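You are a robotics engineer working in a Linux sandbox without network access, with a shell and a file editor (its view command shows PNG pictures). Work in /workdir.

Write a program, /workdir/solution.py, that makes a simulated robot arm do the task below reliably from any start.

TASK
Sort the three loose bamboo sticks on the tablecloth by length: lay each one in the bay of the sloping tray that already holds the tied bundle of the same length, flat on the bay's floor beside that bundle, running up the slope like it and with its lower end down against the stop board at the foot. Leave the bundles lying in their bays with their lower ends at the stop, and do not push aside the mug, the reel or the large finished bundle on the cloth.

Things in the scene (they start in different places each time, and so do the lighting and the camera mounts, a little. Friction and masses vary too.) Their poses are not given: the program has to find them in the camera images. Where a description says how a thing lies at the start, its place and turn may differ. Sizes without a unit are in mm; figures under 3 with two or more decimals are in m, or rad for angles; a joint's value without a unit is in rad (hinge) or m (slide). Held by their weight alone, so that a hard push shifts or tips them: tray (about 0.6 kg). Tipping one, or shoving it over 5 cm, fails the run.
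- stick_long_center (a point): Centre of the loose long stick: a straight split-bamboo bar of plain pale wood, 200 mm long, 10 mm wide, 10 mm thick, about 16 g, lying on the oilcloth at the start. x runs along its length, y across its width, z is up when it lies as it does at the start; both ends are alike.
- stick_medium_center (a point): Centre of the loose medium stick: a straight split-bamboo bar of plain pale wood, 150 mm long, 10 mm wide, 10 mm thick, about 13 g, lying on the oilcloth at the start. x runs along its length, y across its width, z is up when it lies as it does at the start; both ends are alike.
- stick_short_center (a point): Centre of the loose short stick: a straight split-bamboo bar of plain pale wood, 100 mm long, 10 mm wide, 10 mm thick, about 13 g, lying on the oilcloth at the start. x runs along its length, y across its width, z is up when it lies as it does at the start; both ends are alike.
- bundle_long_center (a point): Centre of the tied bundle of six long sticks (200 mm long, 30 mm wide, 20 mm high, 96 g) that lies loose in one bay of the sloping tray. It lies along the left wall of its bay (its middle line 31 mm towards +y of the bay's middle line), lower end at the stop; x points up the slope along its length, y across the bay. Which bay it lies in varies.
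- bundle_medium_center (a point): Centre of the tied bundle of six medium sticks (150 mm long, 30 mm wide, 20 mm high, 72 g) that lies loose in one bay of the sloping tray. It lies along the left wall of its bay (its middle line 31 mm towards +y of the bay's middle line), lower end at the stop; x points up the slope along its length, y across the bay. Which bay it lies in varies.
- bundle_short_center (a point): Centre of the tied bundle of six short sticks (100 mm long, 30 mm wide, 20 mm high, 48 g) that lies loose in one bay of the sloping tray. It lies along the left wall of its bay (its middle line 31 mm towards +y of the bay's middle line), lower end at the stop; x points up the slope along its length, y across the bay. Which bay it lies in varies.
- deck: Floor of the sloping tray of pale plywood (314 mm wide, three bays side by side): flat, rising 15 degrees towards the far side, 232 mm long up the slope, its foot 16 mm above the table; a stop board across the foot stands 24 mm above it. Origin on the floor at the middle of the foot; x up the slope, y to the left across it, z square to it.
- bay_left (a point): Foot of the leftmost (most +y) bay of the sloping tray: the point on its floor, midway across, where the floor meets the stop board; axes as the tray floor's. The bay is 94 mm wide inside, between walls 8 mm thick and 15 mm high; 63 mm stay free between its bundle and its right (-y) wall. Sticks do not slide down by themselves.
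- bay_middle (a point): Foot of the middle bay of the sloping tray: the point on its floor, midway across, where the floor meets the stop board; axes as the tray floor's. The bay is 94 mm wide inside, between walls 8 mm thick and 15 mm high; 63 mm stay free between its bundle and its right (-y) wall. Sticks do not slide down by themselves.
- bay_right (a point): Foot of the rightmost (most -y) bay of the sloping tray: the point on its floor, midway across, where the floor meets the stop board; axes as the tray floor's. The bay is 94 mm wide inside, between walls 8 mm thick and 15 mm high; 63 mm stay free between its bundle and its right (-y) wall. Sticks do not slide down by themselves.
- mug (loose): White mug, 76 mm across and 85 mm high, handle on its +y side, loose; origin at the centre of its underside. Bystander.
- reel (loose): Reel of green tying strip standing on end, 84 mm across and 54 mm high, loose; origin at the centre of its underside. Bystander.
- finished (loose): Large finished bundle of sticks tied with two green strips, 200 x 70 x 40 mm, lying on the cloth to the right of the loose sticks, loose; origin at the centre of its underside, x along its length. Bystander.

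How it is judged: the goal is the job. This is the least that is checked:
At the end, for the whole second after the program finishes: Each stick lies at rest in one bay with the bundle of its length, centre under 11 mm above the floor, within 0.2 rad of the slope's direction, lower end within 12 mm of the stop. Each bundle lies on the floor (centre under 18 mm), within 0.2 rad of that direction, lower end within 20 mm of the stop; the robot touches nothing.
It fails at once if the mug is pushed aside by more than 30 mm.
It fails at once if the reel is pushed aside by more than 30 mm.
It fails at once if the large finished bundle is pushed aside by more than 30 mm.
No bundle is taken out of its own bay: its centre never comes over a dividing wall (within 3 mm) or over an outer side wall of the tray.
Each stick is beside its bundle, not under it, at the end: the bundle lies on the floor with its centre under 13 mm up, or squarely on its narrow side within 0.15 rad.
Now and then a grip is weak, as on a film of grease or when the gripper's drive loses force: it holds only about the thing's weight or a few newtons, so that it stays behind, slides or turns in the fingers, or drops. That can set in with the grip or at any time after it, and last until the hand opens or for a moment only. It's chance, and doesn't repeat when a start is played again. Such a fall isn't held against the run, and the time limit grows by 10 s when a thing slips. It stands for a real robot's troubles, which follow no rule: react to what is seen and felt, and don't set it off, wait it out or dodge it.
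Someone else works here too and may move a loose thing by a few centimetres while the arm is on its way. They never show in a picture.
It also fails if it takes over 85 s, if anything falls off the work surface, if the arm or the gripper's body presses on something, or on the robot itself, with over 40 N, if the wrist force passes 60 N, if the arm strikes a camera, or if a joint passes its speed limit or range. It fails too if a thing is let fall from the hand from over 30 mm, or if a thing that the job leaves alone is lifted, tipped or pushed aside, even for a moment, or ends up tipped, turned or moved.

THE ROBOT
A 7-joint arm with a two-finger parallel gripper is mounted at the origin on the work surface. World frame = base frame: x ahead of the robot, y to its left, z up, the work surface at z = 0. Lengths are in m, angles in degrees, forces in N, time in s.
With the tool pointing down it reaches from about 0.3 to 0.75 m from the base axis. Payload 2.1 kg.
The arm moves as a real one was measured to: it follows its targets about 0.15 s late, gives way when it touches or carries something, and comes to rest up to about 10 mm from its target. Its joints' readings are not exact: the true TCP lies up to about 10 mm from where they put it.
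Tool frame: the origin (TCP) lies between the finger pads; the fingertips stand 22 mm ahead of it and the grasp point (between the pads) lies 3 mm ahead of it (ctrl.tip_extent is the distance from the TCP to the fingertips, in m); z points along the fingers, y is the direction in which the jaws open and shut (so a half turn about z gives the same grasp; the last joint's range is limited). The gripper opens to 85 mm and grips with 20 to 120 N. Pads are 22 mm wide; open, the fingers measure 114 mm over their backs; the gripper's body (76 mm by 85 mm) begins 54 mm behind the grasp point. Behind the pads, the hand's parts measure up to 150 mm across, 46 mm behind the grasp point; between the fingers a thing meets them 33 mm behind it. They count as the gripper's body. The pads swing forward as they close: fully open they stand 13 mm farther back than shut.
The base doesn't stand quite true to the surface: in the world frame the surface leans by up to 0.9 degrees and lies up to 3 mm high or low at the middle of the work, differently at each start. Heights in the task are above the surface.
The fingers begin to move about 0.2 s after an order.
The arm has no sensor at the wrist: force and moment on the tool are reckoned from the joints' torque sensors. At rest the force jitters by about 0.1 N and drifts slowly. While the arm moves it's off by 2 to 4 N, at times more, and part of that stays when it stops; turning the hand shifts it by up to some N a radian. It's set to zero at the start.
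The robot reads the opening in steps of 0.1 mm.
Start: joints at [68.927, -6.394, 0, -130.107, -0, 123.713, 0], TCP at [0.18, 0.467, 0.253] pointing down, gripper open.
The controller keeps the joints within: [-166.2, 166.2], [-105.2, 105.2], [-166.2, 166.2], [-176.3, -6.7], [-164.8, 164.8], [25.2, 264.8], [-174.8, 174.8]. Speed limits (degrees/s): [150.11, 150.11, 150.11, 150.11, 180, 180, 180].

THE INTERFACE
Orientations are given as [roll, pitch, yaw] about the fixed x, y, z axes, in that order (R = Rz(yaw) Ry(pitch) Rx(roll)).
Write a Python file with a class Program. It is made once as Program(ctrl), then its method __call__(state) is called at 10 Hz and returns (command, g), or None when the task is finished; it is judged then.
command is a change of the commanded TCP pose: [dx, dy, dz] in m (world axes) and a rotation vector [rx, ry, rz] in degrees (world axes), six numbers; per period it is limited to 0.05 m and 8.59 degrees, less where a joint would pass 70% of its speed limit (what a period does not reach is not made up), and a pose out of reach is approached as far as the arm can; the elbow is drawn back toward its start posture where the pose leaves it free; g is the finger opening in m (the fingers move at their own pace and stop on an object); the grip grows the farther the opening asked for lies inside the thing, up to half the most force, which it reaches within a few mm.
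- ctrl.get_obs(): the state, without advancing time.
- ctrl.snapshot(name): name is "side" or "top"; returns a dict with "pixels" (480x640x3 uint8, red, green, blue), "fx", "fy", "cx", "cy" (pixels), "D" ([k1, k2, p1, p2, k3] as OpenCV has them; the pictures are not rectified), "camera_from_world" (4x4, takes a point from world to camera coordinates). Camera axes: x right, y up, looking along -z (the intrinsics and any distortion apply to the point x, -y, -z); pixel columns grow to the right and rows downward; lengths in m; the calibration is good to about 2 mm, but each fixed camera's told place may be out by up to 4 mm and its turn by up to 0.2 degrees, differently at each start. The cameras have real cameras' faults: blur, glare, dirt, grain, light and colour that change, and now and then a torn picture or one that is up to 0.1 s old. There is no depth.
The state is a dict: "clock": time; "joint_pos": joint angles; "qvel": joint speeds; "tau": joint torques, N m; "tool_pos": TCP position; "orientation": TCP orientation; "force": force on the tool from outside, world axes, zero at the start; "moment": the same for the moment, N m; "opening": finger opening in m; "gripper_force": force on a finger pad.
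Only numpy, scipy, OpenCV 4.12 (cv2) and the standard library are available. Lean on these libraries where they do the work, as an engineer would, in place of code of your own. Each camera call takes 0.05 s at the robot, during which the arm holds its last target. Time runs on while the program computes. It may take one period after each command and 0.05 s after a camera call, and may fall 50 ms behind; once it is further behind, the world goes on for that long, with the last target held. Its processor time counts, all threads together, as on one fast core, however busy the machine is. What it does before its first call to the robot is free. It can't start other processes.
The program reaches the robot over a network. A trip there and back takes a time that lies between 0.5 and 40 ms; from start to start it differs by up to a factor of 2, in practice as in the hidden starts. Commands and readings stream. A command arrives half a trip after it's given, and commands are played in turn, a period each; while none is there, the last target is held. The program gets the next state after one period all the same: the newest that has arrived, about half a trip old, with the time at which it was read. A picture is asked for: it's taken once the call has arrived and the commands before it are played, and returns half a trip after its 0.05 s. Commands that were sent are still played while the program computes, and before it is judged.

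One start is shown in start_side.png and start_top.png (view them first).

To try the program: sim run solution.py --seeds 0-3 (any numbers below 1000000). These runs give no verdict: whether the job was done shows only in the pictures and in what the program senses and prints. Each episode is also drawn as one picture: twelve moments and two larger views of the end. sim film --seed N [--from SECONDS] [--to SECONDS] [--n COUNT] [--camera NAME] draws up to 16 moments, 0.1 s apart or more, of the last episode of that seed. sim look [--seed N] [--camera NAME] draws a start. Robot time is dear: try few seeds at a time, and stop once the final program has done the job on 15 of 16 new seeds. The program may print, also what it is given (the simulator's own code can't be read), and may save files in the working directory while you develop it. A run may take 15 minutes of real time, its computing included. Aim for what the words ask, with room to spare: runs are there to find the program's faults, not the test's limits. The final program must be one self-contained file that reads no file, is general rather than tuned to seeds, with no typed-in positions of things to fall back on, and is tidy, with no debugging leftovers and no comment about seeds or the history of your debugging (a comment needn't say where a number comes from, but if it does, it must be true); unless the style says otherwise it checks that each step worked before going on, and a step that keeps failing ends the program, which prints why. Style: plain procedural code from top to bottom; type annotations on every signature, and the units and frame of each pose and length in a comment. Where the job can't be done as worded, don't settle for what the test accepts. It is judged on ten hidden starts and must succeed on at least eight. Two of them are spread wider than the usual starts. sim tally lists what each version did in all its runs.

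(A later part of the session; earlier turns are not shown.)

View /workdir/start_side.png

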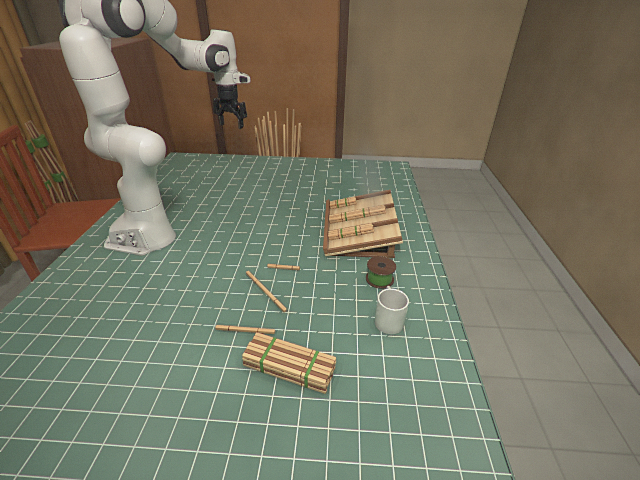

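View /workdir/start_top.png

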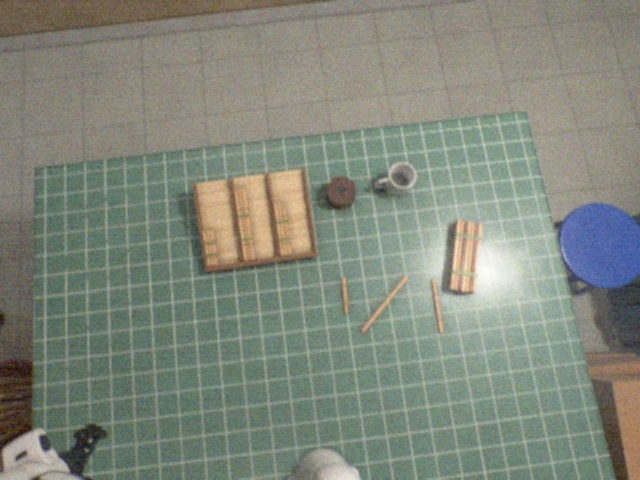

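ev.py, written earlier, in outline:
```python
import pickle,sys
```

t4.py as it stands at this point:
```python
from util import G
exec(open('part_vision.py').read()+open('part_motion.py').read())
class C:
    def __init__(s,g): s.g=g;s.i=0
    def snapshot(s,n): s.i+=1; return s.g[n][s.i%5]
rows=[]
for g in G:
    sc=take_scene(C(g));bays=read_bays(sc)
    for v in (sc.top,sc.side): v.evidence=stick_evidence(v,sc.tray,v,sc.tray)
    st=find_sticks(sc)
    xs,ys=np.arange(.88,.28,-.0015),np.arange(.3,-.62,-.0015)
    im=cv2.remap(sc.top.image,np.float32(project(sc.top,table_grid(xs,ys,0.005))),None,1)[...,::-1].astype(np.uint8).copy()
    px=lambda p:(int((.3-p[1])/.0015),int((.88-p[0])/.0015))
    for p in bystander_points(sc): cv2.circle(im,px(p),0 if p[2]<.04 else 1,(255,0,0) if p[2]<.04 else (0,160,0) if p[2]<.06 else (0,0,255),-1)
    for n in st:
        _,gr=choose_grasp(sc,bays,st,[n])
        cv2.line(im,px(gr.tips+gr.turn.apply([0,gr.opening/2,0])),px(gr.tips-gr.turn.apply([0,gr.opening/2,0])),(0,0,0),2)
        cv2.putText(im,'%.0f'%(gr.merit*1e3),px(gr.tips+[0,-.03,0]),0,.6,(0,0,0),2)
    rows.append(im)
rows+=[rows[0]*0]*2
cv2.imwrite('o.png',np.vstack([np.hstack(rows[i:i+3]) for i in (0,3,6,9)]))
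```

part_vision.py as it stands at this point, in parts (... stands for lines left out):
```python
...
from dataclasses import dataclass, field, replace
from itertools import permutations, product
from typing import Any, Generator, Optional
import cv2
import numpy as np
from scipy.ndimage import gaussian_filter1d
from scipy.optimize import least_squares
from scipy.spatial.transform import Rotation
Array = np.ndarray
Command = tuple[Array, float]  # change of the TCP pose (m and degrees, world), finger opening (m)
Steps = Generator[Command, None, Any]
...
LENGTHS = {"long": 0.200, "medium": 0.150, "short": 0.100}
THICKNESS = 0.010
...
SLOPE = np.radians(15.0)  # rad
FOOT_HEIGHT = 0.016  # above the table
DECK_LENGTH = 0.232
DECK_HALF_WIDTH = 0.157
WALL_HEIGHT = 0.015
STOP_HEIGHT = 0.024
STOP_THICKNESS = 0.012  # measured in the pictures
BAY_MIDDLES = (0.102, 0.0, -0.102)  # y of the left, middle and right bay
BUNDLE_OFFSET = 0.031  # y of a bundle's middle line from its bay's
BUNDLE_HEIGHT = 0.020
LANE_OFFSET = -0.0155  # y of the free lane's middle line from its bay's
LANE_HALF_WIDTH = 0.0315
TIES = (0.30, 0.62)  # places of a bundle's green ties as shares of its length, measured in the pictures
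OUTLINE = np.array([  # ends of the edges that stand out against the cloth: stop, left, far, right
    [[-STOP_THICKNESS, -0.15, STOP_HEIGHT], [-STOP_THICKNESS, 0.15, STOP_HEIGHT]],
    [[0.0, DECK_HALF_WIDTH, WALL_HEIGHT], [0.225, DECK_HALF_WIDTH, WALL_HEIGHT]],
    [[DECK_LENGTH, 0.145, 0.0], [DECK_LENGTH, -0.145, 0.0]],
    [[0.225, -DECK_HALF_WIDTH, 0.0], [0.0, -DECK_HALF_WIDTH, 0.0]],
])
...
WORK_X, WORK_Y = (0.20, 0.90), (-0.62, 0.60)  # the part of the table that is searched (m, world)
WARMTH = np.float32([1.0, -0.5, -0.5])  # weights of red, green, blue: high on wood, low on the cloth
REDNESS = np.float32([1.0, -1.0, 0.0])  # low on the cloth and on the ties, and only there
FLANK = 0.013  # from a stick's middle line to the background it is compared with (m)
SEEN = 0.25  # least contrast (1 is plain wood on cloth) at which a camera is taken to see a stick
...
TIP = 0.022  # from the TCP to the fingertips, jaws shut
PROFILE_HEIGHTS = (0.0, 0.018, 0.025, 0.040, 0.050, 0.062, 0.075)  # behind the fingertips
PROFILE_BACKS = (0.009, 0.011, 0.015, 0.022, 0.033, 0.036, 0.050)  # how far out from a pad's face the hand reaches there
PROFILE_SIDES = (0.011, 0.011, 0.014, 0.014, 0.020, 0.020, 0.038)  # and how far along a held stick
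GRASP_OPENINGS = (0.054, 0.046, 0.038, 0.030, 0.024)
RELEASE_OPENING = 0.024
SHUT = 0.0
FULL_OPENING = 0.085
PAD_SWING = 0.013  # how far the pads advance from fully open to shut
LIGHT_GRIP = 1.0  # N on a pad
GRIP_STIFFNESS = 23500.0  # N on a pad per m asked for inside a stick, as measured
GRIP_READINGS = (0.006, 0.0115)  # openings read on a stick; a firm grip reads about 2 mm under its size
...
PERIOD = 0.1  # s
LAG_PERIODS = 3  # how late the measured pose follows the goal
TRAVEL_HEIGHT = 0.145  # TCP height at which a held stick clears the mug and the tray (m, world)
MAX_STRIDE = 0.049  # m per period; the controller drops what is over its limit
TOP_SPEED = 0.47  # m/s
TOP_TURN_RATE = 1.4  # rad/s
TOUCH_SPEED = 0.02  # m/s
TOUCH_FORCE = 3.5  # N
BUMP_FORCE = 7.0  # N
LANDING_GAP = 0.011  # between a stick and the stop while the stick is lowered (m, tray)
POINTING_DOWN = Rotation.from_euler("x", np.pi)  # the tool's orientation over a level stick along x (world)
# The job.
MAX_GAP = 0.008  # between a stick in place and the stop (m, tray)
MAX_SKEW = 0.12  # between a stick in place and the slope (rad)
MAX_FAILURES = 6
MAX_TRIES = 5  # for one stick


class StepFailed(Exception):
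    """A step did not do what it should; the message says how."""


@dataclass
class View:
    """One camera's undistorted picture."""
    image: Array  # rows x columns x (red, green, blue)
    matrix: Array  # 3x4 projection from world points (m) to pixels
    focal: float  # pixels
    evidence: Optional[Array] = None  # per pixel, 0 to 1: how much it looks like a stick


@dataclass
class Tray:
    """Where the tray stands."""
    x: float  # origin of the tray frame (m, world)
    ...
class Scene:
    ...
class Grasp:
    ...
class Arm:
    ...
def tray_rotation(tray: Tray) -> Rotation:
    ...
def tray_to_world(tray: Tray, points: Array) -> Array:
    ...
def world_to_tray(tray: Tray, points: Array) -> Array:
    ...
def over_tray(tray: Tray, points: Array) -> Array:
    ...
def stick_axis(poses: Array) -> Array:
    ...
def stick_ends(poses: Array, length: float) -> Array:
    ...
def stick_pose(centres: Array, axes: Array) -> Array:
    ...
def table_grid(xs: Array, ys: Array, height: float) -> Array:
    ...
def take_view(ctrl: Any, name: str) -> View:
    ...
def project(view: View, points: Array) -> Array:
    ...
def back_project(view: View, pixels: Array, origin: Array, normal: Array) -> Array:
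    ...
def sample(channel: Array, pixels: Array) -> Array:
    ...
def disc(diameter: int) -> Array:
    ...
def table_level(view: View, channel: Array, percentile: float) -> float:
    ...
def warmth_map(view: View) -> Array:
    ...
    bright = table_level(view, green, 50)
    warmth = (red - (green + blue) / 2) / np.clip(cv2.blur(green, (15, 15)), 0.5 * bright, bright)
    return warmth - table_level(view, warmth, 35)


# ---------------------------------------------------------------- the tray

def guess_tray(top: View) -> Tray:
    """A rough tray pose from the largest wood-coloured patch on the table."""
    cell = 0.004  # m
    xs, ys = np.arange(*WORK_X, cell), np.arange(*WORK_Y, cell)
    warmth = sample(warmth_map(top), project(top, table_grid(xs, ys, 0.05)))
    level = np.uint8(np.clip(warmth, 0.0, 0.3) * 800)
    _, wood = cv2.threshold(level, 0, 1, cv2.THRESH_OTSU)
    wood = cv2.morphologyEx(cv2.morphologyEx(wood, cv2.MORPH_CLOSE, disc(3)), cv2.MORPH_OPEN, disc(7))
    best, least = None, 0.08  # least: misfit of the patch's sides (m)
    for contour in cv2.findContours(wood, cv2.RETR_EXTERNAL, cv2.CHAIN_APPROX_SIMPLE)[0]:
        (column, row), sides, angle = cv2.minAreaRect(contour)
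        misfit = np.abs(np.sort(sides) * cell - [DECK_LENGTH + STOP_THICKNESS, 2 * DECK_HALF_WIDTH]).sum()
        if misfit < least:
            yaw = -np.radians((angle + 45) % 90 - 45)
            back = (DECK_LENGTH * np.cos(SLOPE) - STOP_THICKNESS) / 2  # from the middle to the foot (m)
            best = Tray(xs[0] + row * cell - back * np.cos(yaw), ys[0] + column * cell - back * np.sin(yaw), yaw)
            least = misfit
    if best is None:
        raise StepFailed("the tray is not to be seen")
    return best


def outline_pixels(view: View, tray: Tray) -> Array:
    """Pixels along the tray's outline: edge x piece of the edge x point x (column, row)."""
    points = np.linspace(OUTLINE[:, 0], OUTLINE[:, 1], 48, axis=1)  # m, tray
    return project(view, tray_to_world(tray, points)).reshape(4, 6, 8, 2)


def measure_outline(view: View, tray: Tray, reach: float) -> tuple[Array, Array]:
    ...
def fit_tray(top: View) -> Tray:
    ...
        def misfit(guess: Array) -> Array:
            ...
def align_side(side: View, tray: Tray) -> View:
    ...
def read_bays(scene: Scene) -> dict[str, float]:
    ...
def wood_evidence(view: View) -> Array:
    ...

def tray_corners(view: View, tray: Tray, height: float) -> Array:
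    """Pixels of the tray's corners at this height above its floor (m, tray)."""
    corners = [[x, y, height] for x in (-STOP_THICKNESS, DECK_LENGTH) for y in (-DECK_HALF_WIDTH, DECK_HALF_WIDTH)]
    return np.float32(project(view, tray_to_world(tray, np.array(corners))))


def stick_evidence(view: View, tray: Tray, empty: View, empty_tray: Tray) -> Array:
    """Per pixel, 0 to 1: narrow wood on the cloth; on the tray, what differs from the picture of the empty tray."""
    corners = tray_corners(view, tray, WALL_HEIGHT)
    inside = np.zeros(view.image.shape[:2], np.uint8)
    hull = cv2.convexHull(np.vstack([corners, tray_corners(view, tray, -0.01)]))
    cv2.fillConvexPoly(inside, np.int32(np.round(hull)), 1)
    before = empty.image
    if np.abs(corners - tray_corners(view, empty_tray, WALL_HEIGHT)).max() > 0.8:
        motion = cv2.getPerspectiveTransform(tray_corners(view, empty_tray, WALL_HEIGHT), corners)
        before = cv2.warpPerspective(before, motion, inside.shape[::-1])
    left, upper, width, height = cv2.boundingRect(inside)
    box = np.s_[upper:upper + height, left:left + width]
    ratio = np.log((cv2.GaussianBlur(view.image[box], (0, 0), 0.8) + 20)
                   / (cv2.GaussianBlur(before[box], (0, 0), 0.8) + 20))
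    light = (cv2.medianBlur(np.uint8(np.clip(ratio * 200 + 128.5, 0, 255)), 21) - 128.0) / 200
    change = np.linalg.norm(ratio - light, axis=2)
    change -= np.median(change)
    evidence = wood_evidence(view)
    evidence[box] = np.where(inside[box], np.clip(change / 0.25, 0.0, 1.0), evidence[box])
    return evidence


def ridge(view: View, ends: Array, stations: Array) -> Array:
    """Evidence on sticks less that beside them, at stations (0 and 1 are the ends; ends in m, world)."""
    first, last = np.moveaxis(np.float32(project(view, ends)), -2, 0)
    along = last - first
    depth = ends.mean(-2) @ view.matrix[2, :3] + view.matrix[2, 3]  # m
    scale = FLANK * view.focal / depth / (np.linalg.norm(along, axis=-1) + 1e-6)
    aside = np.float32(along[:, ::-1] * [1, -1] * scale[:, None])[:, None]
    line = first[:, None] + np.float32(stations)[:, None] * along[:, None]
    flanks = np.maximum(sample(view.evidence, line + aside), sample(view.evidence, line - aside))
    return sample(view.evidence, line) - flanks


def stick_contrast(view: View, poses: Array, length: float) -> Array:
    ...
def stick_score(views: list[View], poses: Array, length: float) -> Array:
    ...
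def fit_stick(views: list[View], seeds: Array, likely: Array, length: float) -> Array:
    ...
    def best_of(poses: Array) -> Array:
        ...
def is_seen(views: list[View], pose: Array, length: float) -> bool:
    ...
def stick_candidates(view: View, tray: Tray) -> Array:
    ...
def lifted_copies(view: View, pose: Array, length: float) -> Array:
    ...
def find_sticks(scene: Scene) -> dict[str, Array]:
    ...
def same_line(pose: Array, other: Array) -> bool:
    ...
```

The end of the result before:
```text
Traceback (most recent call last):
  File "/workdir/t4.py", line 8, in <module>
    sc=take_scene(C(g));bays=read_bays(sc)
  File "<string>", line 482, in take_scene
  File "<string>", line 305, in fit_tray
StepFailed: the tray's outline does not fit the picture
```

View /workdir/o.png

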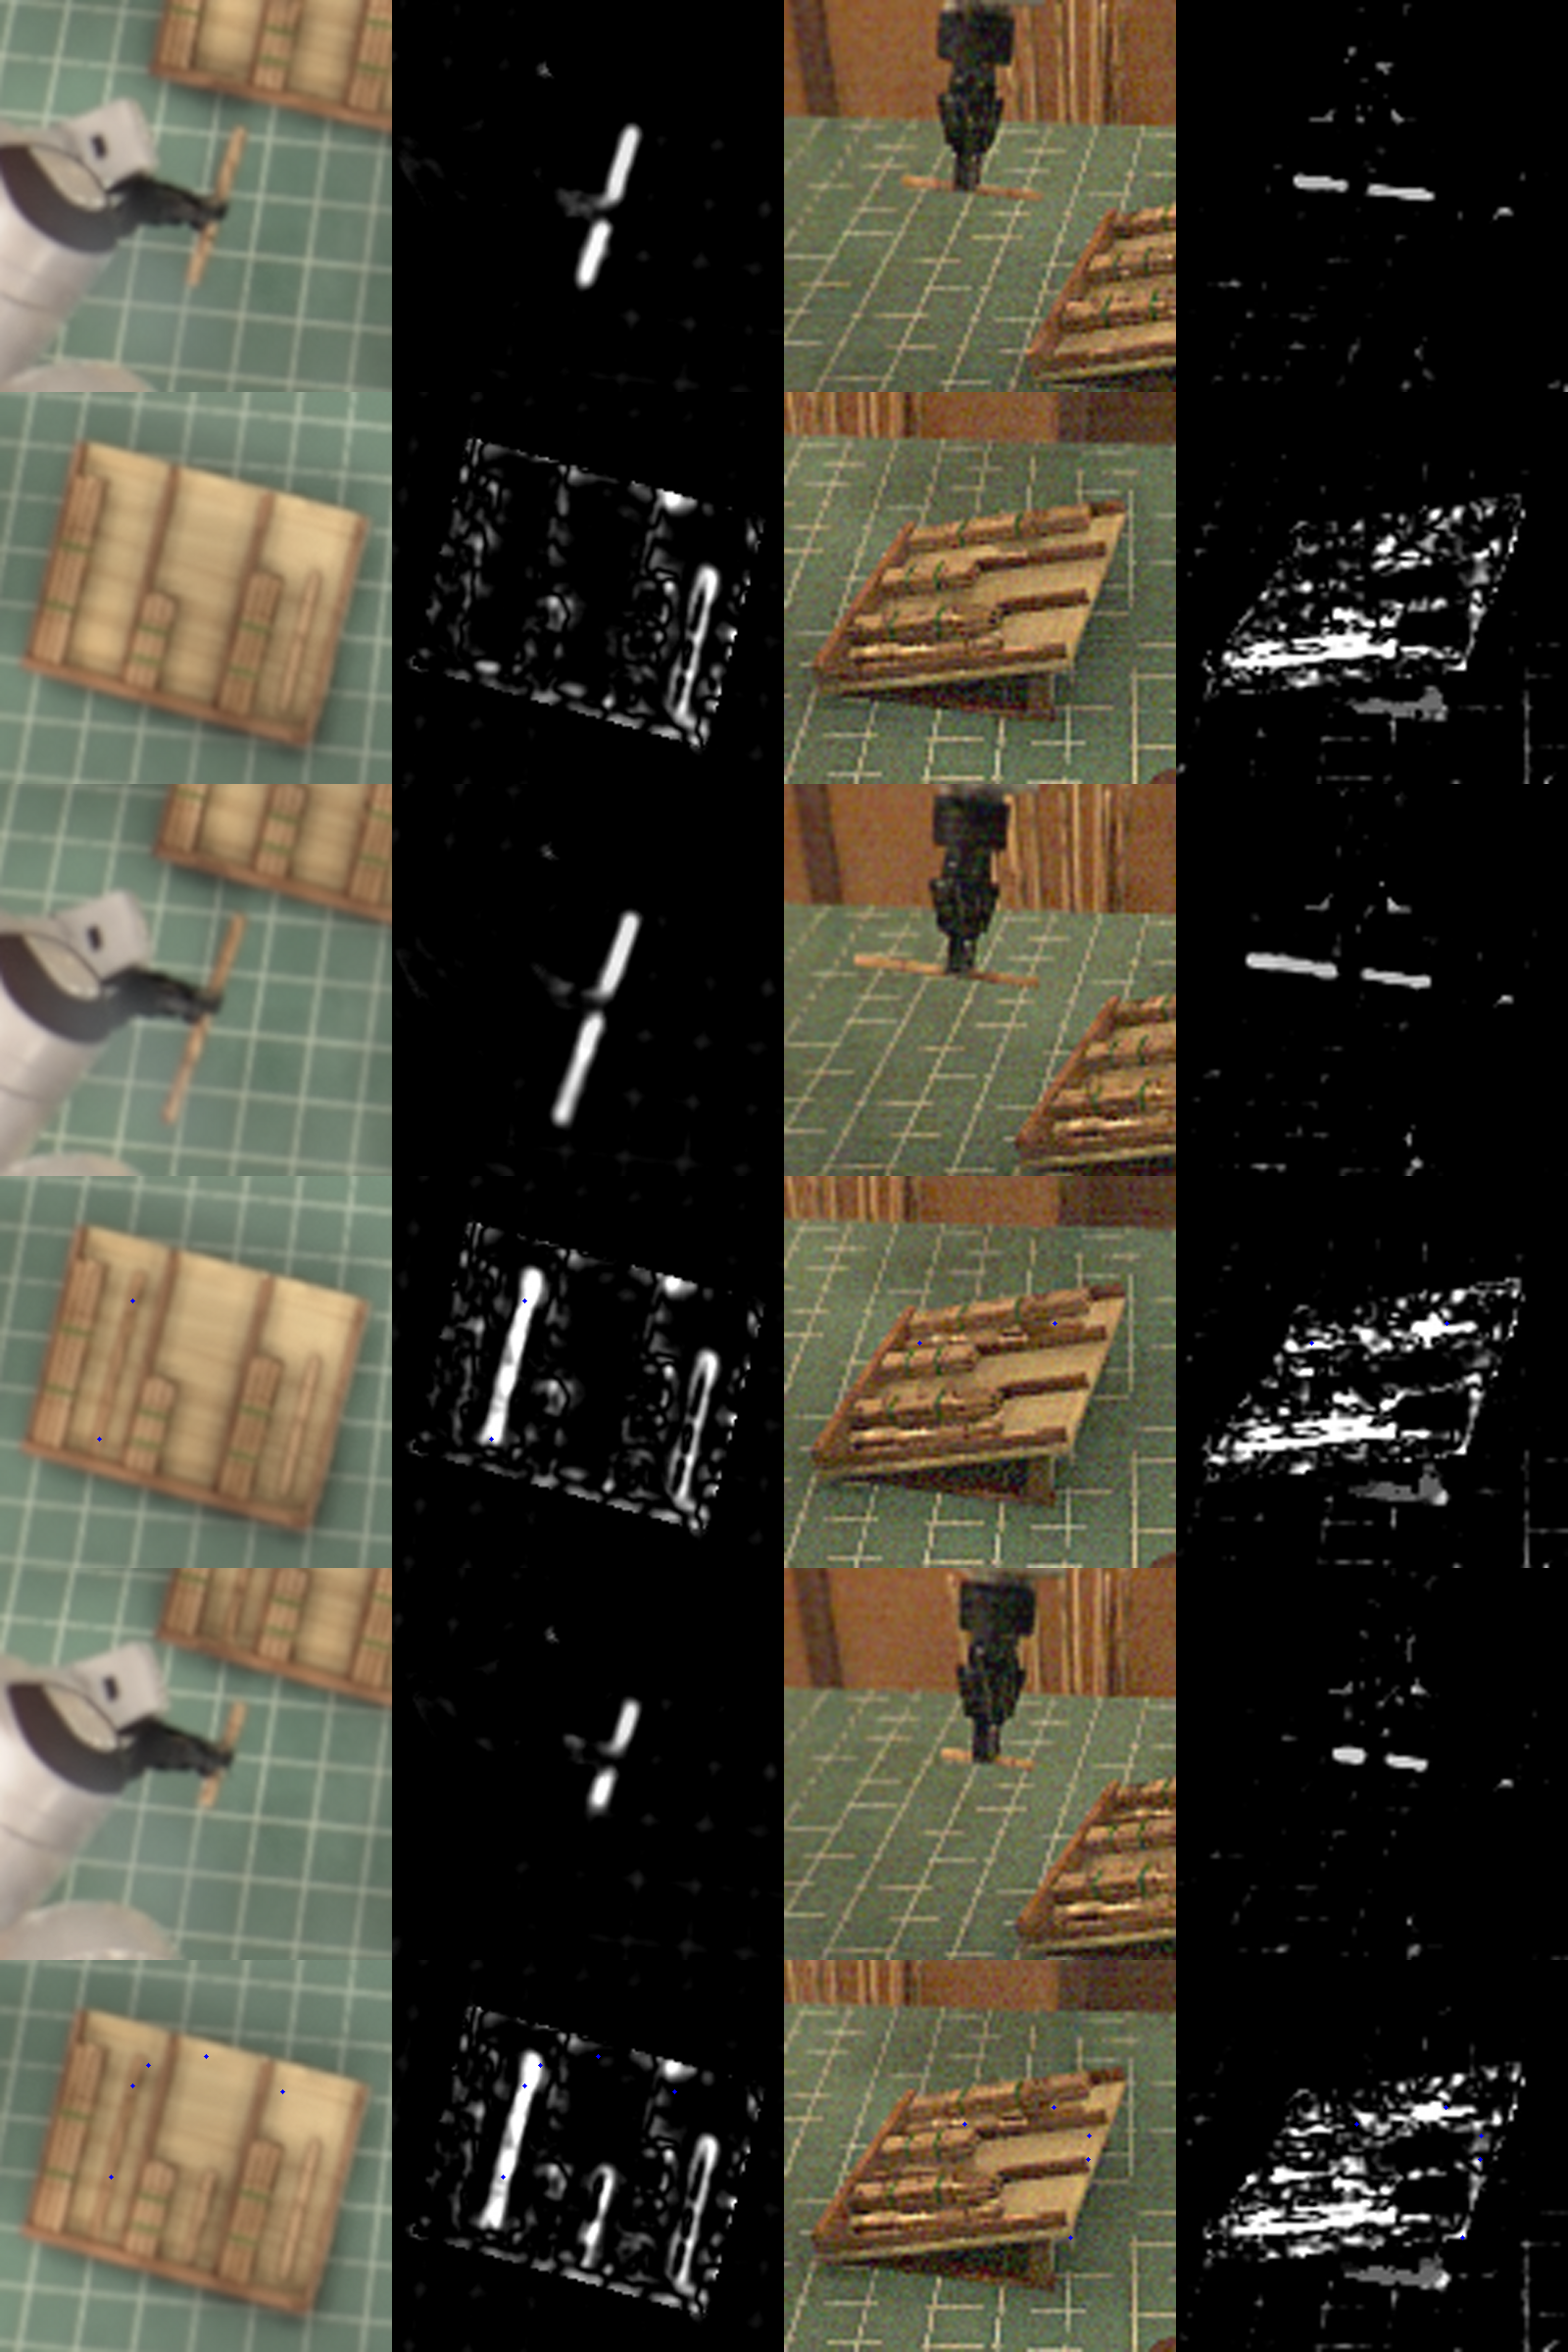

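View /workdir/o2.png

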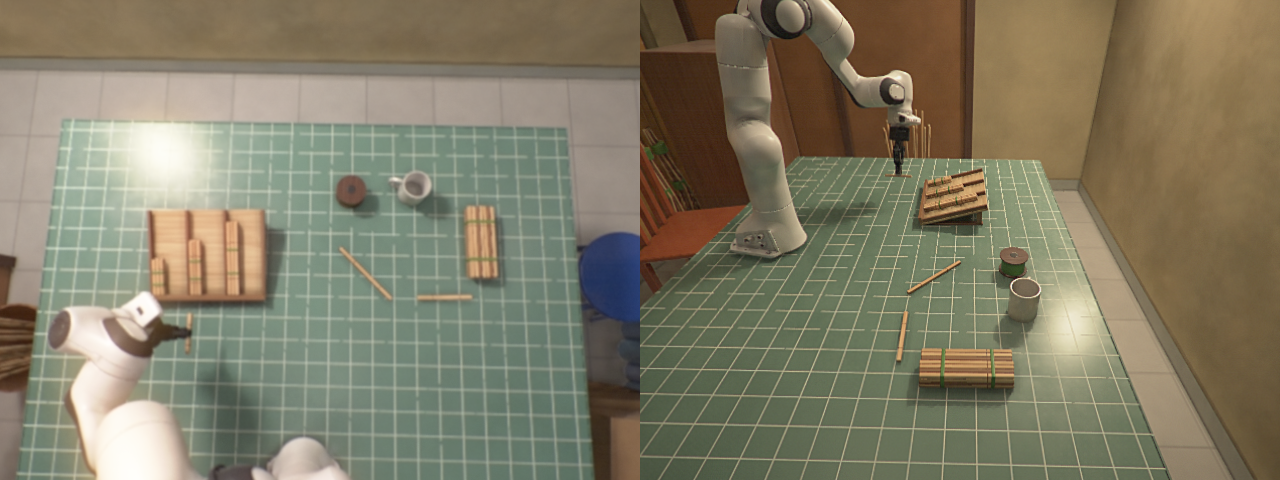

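```bash
cd /workdir; cat > ed.py <<'E'
def cut(s,a,b,new): 
    i=s.index(a);j=s.index(b,i); return s[:i]+new+s[j:]
def rep(s,a,b):
    assert a in s,a
    return s.replace(a,b)
E
python3 - <<'E'
from ed import *
s=open('part_vision.py').read()
s=cut(s,'def guess_tray(','def outline_pixels','''def guess_tray(top: View) -> Tray:
    """A rough tray pose: where a rectangle of its size best has wood inside its rim and cloth outside."""
    cell = 0.005  # m
    xs, ys = np.arange(WORK_X[0], WORK_X[1] + 0.1, cell), np.arange(WORK_Y[0], WORK_Y[1] + 0.1, cell)
    wood = np.clip(sample(warmth_map(top), project(top, table_grid(xs, ys, 0.05))) / 0.25, 0.0, 1.0)
    offsets = cell * np.arange(-45, 46)
    x, y = offsets[:, None], offsets[None, :]  # from the tray's middle (m, world axes)
    half_length = (DECK_LENGTH + STOP_THICKNESS) / 2
    best, tray = 0.3, None
    for yaw in np.radians(np.arange(-40, 41, 4)):
        outside = np.maximum(np.abs(x * np.cos(yaw) + y * np.sin(yaw)) - half_length,
                             np.abs(y * np.cos(yaw) - x * np.sin(yaw)) - DECK_HALF_WIDTH)  # m
        rim, border = (outside < 0) & (outside > -0.025), (outside > 0) & (outside < 0.025)
        match = cv2.filter2D(wood, -1, np.float32(rim / rim.sum() - border / border.sum()))
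        _, score, _, (column, row) = cv2.minMaxLoc(match)
        if score > best:
            back = half_length - STOP_THICKNESS - 0.002  # from the middle to the foot, seen from above (m)
            best, tray = score, Tray(xs[row] - back * np.cos(yaw), ys[column] - back * np.sin(yaw), yaw)
    if tray is None:
        raise StepFailed("the tray is not to be seen")
    return tray


''')
s=rep(s,'''    evidence: Optional[Array] = None''','''    change: Optional[Array] = None  # per pixel and colour: log ratio to the picture of the empty tray
    evidence: Optional[Array] = None''')
s=cut(s,'def stick_evidence(','def ridge(','''def tray_mask(view: View, tray: Tray) -> Array:
    """Per pixel: 1 where the tray is, else 0."""
    hull = cv2.convexHull(np.vstack([tray_corners(view, tray, height) for height in (-0.01, STOP_HEIGHT)]))
    return cv2.fillConvexPoly(np.zeros(view.image.shape[:2], np.uint8), np.int32(np.round(hull)), 1)


def tray_change(view: View, tray: Tray, empty: View, empty_tray: Tray) -> Array:
    """Per pixel and colour: the log ratio of the tray now to the empty tray, less broad changes of the light."""
    inside = tray_mask(view, tray)
    left, upper, width, height = cv2.boundingRect(cv2.dilate(inside, disc(9)))
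    box = np.s_[upper:upper + height, left:left + width]
    now, before = (np.log(cv2.GaussianBlur(image, (0, 0), 0.8) + 20) for image in (view.image, empty.image))
    corners = tray_corners(view, tray, WALL_HEIGHT) - np.float32([left, upper])
    motion = np.float32(cv2.getPerspectiveTransform(corners, tray_corners(empty, empty_tray, WALL_HEIGHT)))
    try:
        motion = cv2.findTransformECC(now[box].mean(2), before.mean(2), motion.copy(), cv2.MOTION_HOMOGRAPHY,
                                      (cv2.TERM_CRITERIA_COUNT, 4, 0.0), None, 1)[1]
    except cv2.error:
        pass  # the fitted tray poses alone give the alignment
    ratio = now[box] - cv2.warpPerspective(before, motion, (width, height), flags=cv2.INTER_LINEAR | cv2.WARP_INVERSE_MAP)
    light = (cv2.medianBlur(np.uint8(np.clip(ratio * 200 + 128.5, 0, 255)), 25) - 128.0) / 200
    change = np.zeros_like(now)
    change[box] = (ratio - light) * inside[box][..., None]
    return change


def stick_evidence(view: View, tray: Tray) -> Array:
    """Per pixel, 0 to 1: narrow wood on the cloth, and on the tray what has changed by more than the noise."""
    inside = tray_mask(view, tray) > 0
    change = cv2.morphologyEx(np.linalg.norm(view.change, axis=2), cv2.MORPH_CLOSE, disc(3))
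    noise = np.median(change[inside])
    full = max(np.percentile(change[inside], 99), 5 * noise, 0.1)
    return np.where(inside, np.clip((change - 1.5 * noise) / (full - 1.5 * noise), 0.0, 1.0), wood_evidence(view))


def stick_in_lane(scene: Scene, bay: float, length: float) -> Optional[Array]:
    """The pose of a stick of this length (m) lying along the free lane of a bay (y in m, tray), if there is one.

    Pale wood on pale wood looks different in every light, but a stick changes the picture in the same way all
    along its length. So this looks for the stretch of the lane where one cross-section best explains the change.
    """
    cell = 0.001  # m
    xs, ys = np.arange(-0.01, DECK_LENGTH + 0.03, cell), np.arange(-0.027, 0.028, 0.003)  # m, tray
    count = round(length / cell)
    skews = np.arange(-0.24, 0.241, 0.02)  # rad
    grids = np.stack([table_grid(xs, bay + LANE_OFFSET + ys, 0.7 * THICKNESS)] * len(skews))  # m, tray
    grids[..., 1] += skews[:, None, None] * (xs[:, None] - length / 2)
    shares, sections = [], []
    for view in (scene.top, scene.side):
        pixels = project(view, tray_to_world(scene.tray, grids))
        strips = np.stack([sample(colour, pixels) for colour in cv2.split(view.change)], -1)
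        sums = np.cumsum(strips, axis=1)
        means = (sums[:, count:] - sums[:, :-count]) / count  # skew x lower end x across x colour
        energy = np.sum(strips[len(skews) // 2] ** 2) + 0.02 ** 2 * strips[0].size
        shares.append(count * np.sum(means ** 2, axis=(2, 3)) / energy)
        sections.append(np.sum(means ** 2, axis=3))
    share = shares[0] + 0.5 * shares[1]
    skew, start = np.unravel_index(share.argmax(), share.shape)
    DBG[:] = [shares[0][skew, start], shares[1][skew, start], xs[shares[0].max(0).argmax()], xs[shares[1].max(0).argmax()]]
    if share[skew, start] < 0.3:
        return None
    across = np.average(ys, weights=sections[0][skew, start] ** 2) + skews[skew] * xs[start]
    centre = np.array([xs[start] + length / 2, bay + LANE_OFFSET + across, THICKNESS / 2])  # m, tray
    return stick_pose(tray_to_world(scene.tray, centre), tray_rotation(scene.tray).apply([1, skews[skew], 0]))


''')
s=s.replace("class StepFailed","DBG=[]\nclass StepFailed",1)
open('part_vision.py','w').write(s)
E
sed -i 's/for v in (sc.top,sc.side): v.evidence=.*/for v in (sc.top,sc.side): v.evidence=wood_evidence(v)/' t4.py; python3 t4.py; cp o.png o2.png
cat > lane.py <<'E'
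from ev import *
import time
rows=[]
for fn in sys.argv[1:]:
    S=scenes(fn);e=S[0][2];bays=read_bays(e);print(fn)
    looks=[x for x in S[1:] if not x[1]]
    for k,(t,ins,sc) in enumerate(looks):
        t0=time.process_time()
        for v,ev in ((sc.top,e.top),(sc.side,e.side)): v.change=tray_change(v,sc.tray,ev,e.tray); v.evidence=stick_evidence(v,sc.tray)
        P={};o=''
        for n,L in LENGTHS.items():
            p=stick_in_lane(sc,bays[n],L)
            o+=f' | {n[0]} '+'%.2f %.2f (%3.0f %3.0f)'%(DBG[0],DBG[1],DBG[2]*1e3,DBG[3]*1e3)
            if p is not None:
                P[n]=p;q=(world_to_tray(sc.tray,stick_ends(p,L))-[0,bays[n]+LANE_OFFSET,0])*1e3
                o+=' gap %3.0f y %3.0f %3.0f'%(q[0,0],q[0,1],q[1,1])
            else: o+=' '*18
        print('%5.1f'%t,o,'%.2f'%(time.process_time()-t0))
    r=[]
    grid=table_grid(np.arange(.25,-.03,-.0008),np.arange(.17,-.17,-.0008),.01)
    for v,im in ((sc.top,sc.top.image),(sc.top,sc.top.change*400+128),(sc.side,sc.side.change*300+128),(sc.top,np.dstack([sc.top.evidence*255]*3))):
        im=cv2.remap(np.float32(im),np.float32(project(v,tray_to_world(sc.tray,grid))),None,cv2.INTER_CUBIC).clip(0,255).astype(np.uint8)[...,::-1].copy()
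        for n,p in P.items():
            for q in world_to_tray(sc.tray,stick_ends(p,LENGTHS[n])): cv2.circle(im,(int((.17-q[1])/.0008),int((.25-q[0])/.0008)),2,(255,0,0),-1)
        for n,b in bays.items(): cv2.circle(im,(int((.17-b-LANE_OFFSET)/.0008),int((.25-LENGTHS[n])/.0008)),2,(0,0,255),-1)
        r.append(im)
    rows.append(np.hstack(r))
cv2.imwrite('o.png',np.vstack(rows[:6]))
E
python3 lane.py data/r_*.pkl
```

View /workdir/o.png

View /workdir/o2.png

```text
data/r_430_269.pkl
 19.5  | l 0.14 0.15 (-10  32)                   | m 0.64 0.54 ( 14  16) gap  15 y  -8  -5 | s 0.19 0.06 (149  14)                   0.29
 38.7  | l 0.84 0.46 (  8  -9) gap   7 y  -4  -8 | m 0.62 0.55 ( 14  15) gap  15 y  -8  -5 | s 0.15 0.11 (-10  14)                   0.24
 57.0  | l 0.84 0.44 (  9  -4) gap   7 y  -3  -7 | m 0.62 0.55 ( 13  15) gap  14 y  -8  -5 | s 0.56 0.45 (  7   6) gap   6 y -10 -12 0.26
 74.2  | l 0.21 0.15 (-10  -1)                   | m 0.63 0.46 ( 14  14) gap  14 y  -8  -5 | s 0.61 0.53 (  7   5) gap   6 y -11 -11 0.28
data/r_438_270.pkl
 16.6  | l 0.00 0.01 (  2  52)                   | m 0.00 0.02 ( 82  96)                   | s 0.01 0.03 (119 132)                   0.25
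 26.6  | l 0.00 0.04 ( -3  34)                   | m 0.00 0.03 ( 84  -9)                   | s 0.00 0.02 (114   5)                   0.24
 45.9  | l 0.90 0.90 ( -0  -3) gap  -1 y  -9  -9 | m 0.02 0.09 (-10  -2)                   | s 0.00 0.14 (156   1)                   0.25
 65.8  | l 0.89 0.90 ( -0  -2) gap  -1 y  -9  -9 | m 0.88 0.87 ( -1  -1) gap  -1 y  -6  -6 | s 0.03 0.15 ( -6  21)                   0.23
 81.7  | l 0.90 0.89 ( -0  -2) gap  -1 y  -9  -9 | m 0.88 0.84 ( -1  -0) gap  -1 y  -6  -6 | s 0.83 0.59 (  1  -2) gap   0 y -12 -10 0.26
data/r_503_179.pkl
 18.7  | l 0.04 0.10 (-10  -4)                   | m 0.66 0.92 ( -3  -2) gap  -3 y  -3  -6 | s 0.03 0.05 ( -7   8)                   0.28
 38.1  | l 0.65 0.63 ( -0  -1) gap  -1 y  -4  -8 | m 0.67 0.92 ( -2  -2) gap  -2 y  -3  -6 | s 0.03 0.08 (-10   5)                   0.25
 56.6  | l 0.61 0.54 ( -1  -2) gap  -1 y  -4  -8 | m 0.65 0.91 ( -2  -2) gap  -2 y  -3  -6 | s 0.71 0.88 ( -3  -1) gap  -2 y  -3  -7 0.27
data/r_511_260.pkl
 24.3  | l 0.85 0.87 (  6   5) gap   6 y  -8  -8 | m 0.00 0.15 ( 91   2)                   | s 0.01 0.07 ( -3  92)                   0.24
 47.6  | l 0.85 0.86 (  7   5) gap   6 y  -8  -8 | m 0.90 0.80 ( -0   6) gap   2 y  -8  -8 | s 0.00 0.26 (129  45)                   0.26
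 57.4  | l 0.84 0.85 (  6   5) gap   6 y  -8  -8 | m 0.90 0.80 ( -0   6) gap   2 y  -8  -8 | s 0.00 0.25 (131  45)                   0.25
 66.6  | l 0.85 0.87 (  7   6) gap   7 y -11 -15 | m 0.90 0.83 ( -0   6) gap   2 y  -8  -8 | s 0.00 0.10 ( -2  44)                   0.26
 75.7  | l 0.82 0.79 (  7   7) gap   7 y -12 -16 | m 0.87 0.74 ( -2   5) gap  -0 y  -8  -8 | s 0.01 0.25 (116   2)                   0.24
data/r_584_161.pkl
 18.4  | l 0.01 0.04 ( -4   1)                   | m 0.01 0.06 ( -3  85)                   | s 0.90 0.89 ( -1  -0) gap  -1 y -11 -11 0.26
 38.1  | l 0.04 0.05 (-10  -8)                   | m 0.92 0.94 ( -1  -0) gap  -1 y  -9  -9 | s 0.90 0.89 ( -1  -0) gap  -1 y -11 -11 0.25
 58.5  | l 0.92 0.91 ( -3  -1) gap  -2 y -11 -11 | m 0.92 0.93 ( -2  -0) gap  -1 y -10 -10 | s 0.89 0.87 ( -1  -1) gap  -1 y -11 -11 0.26
```

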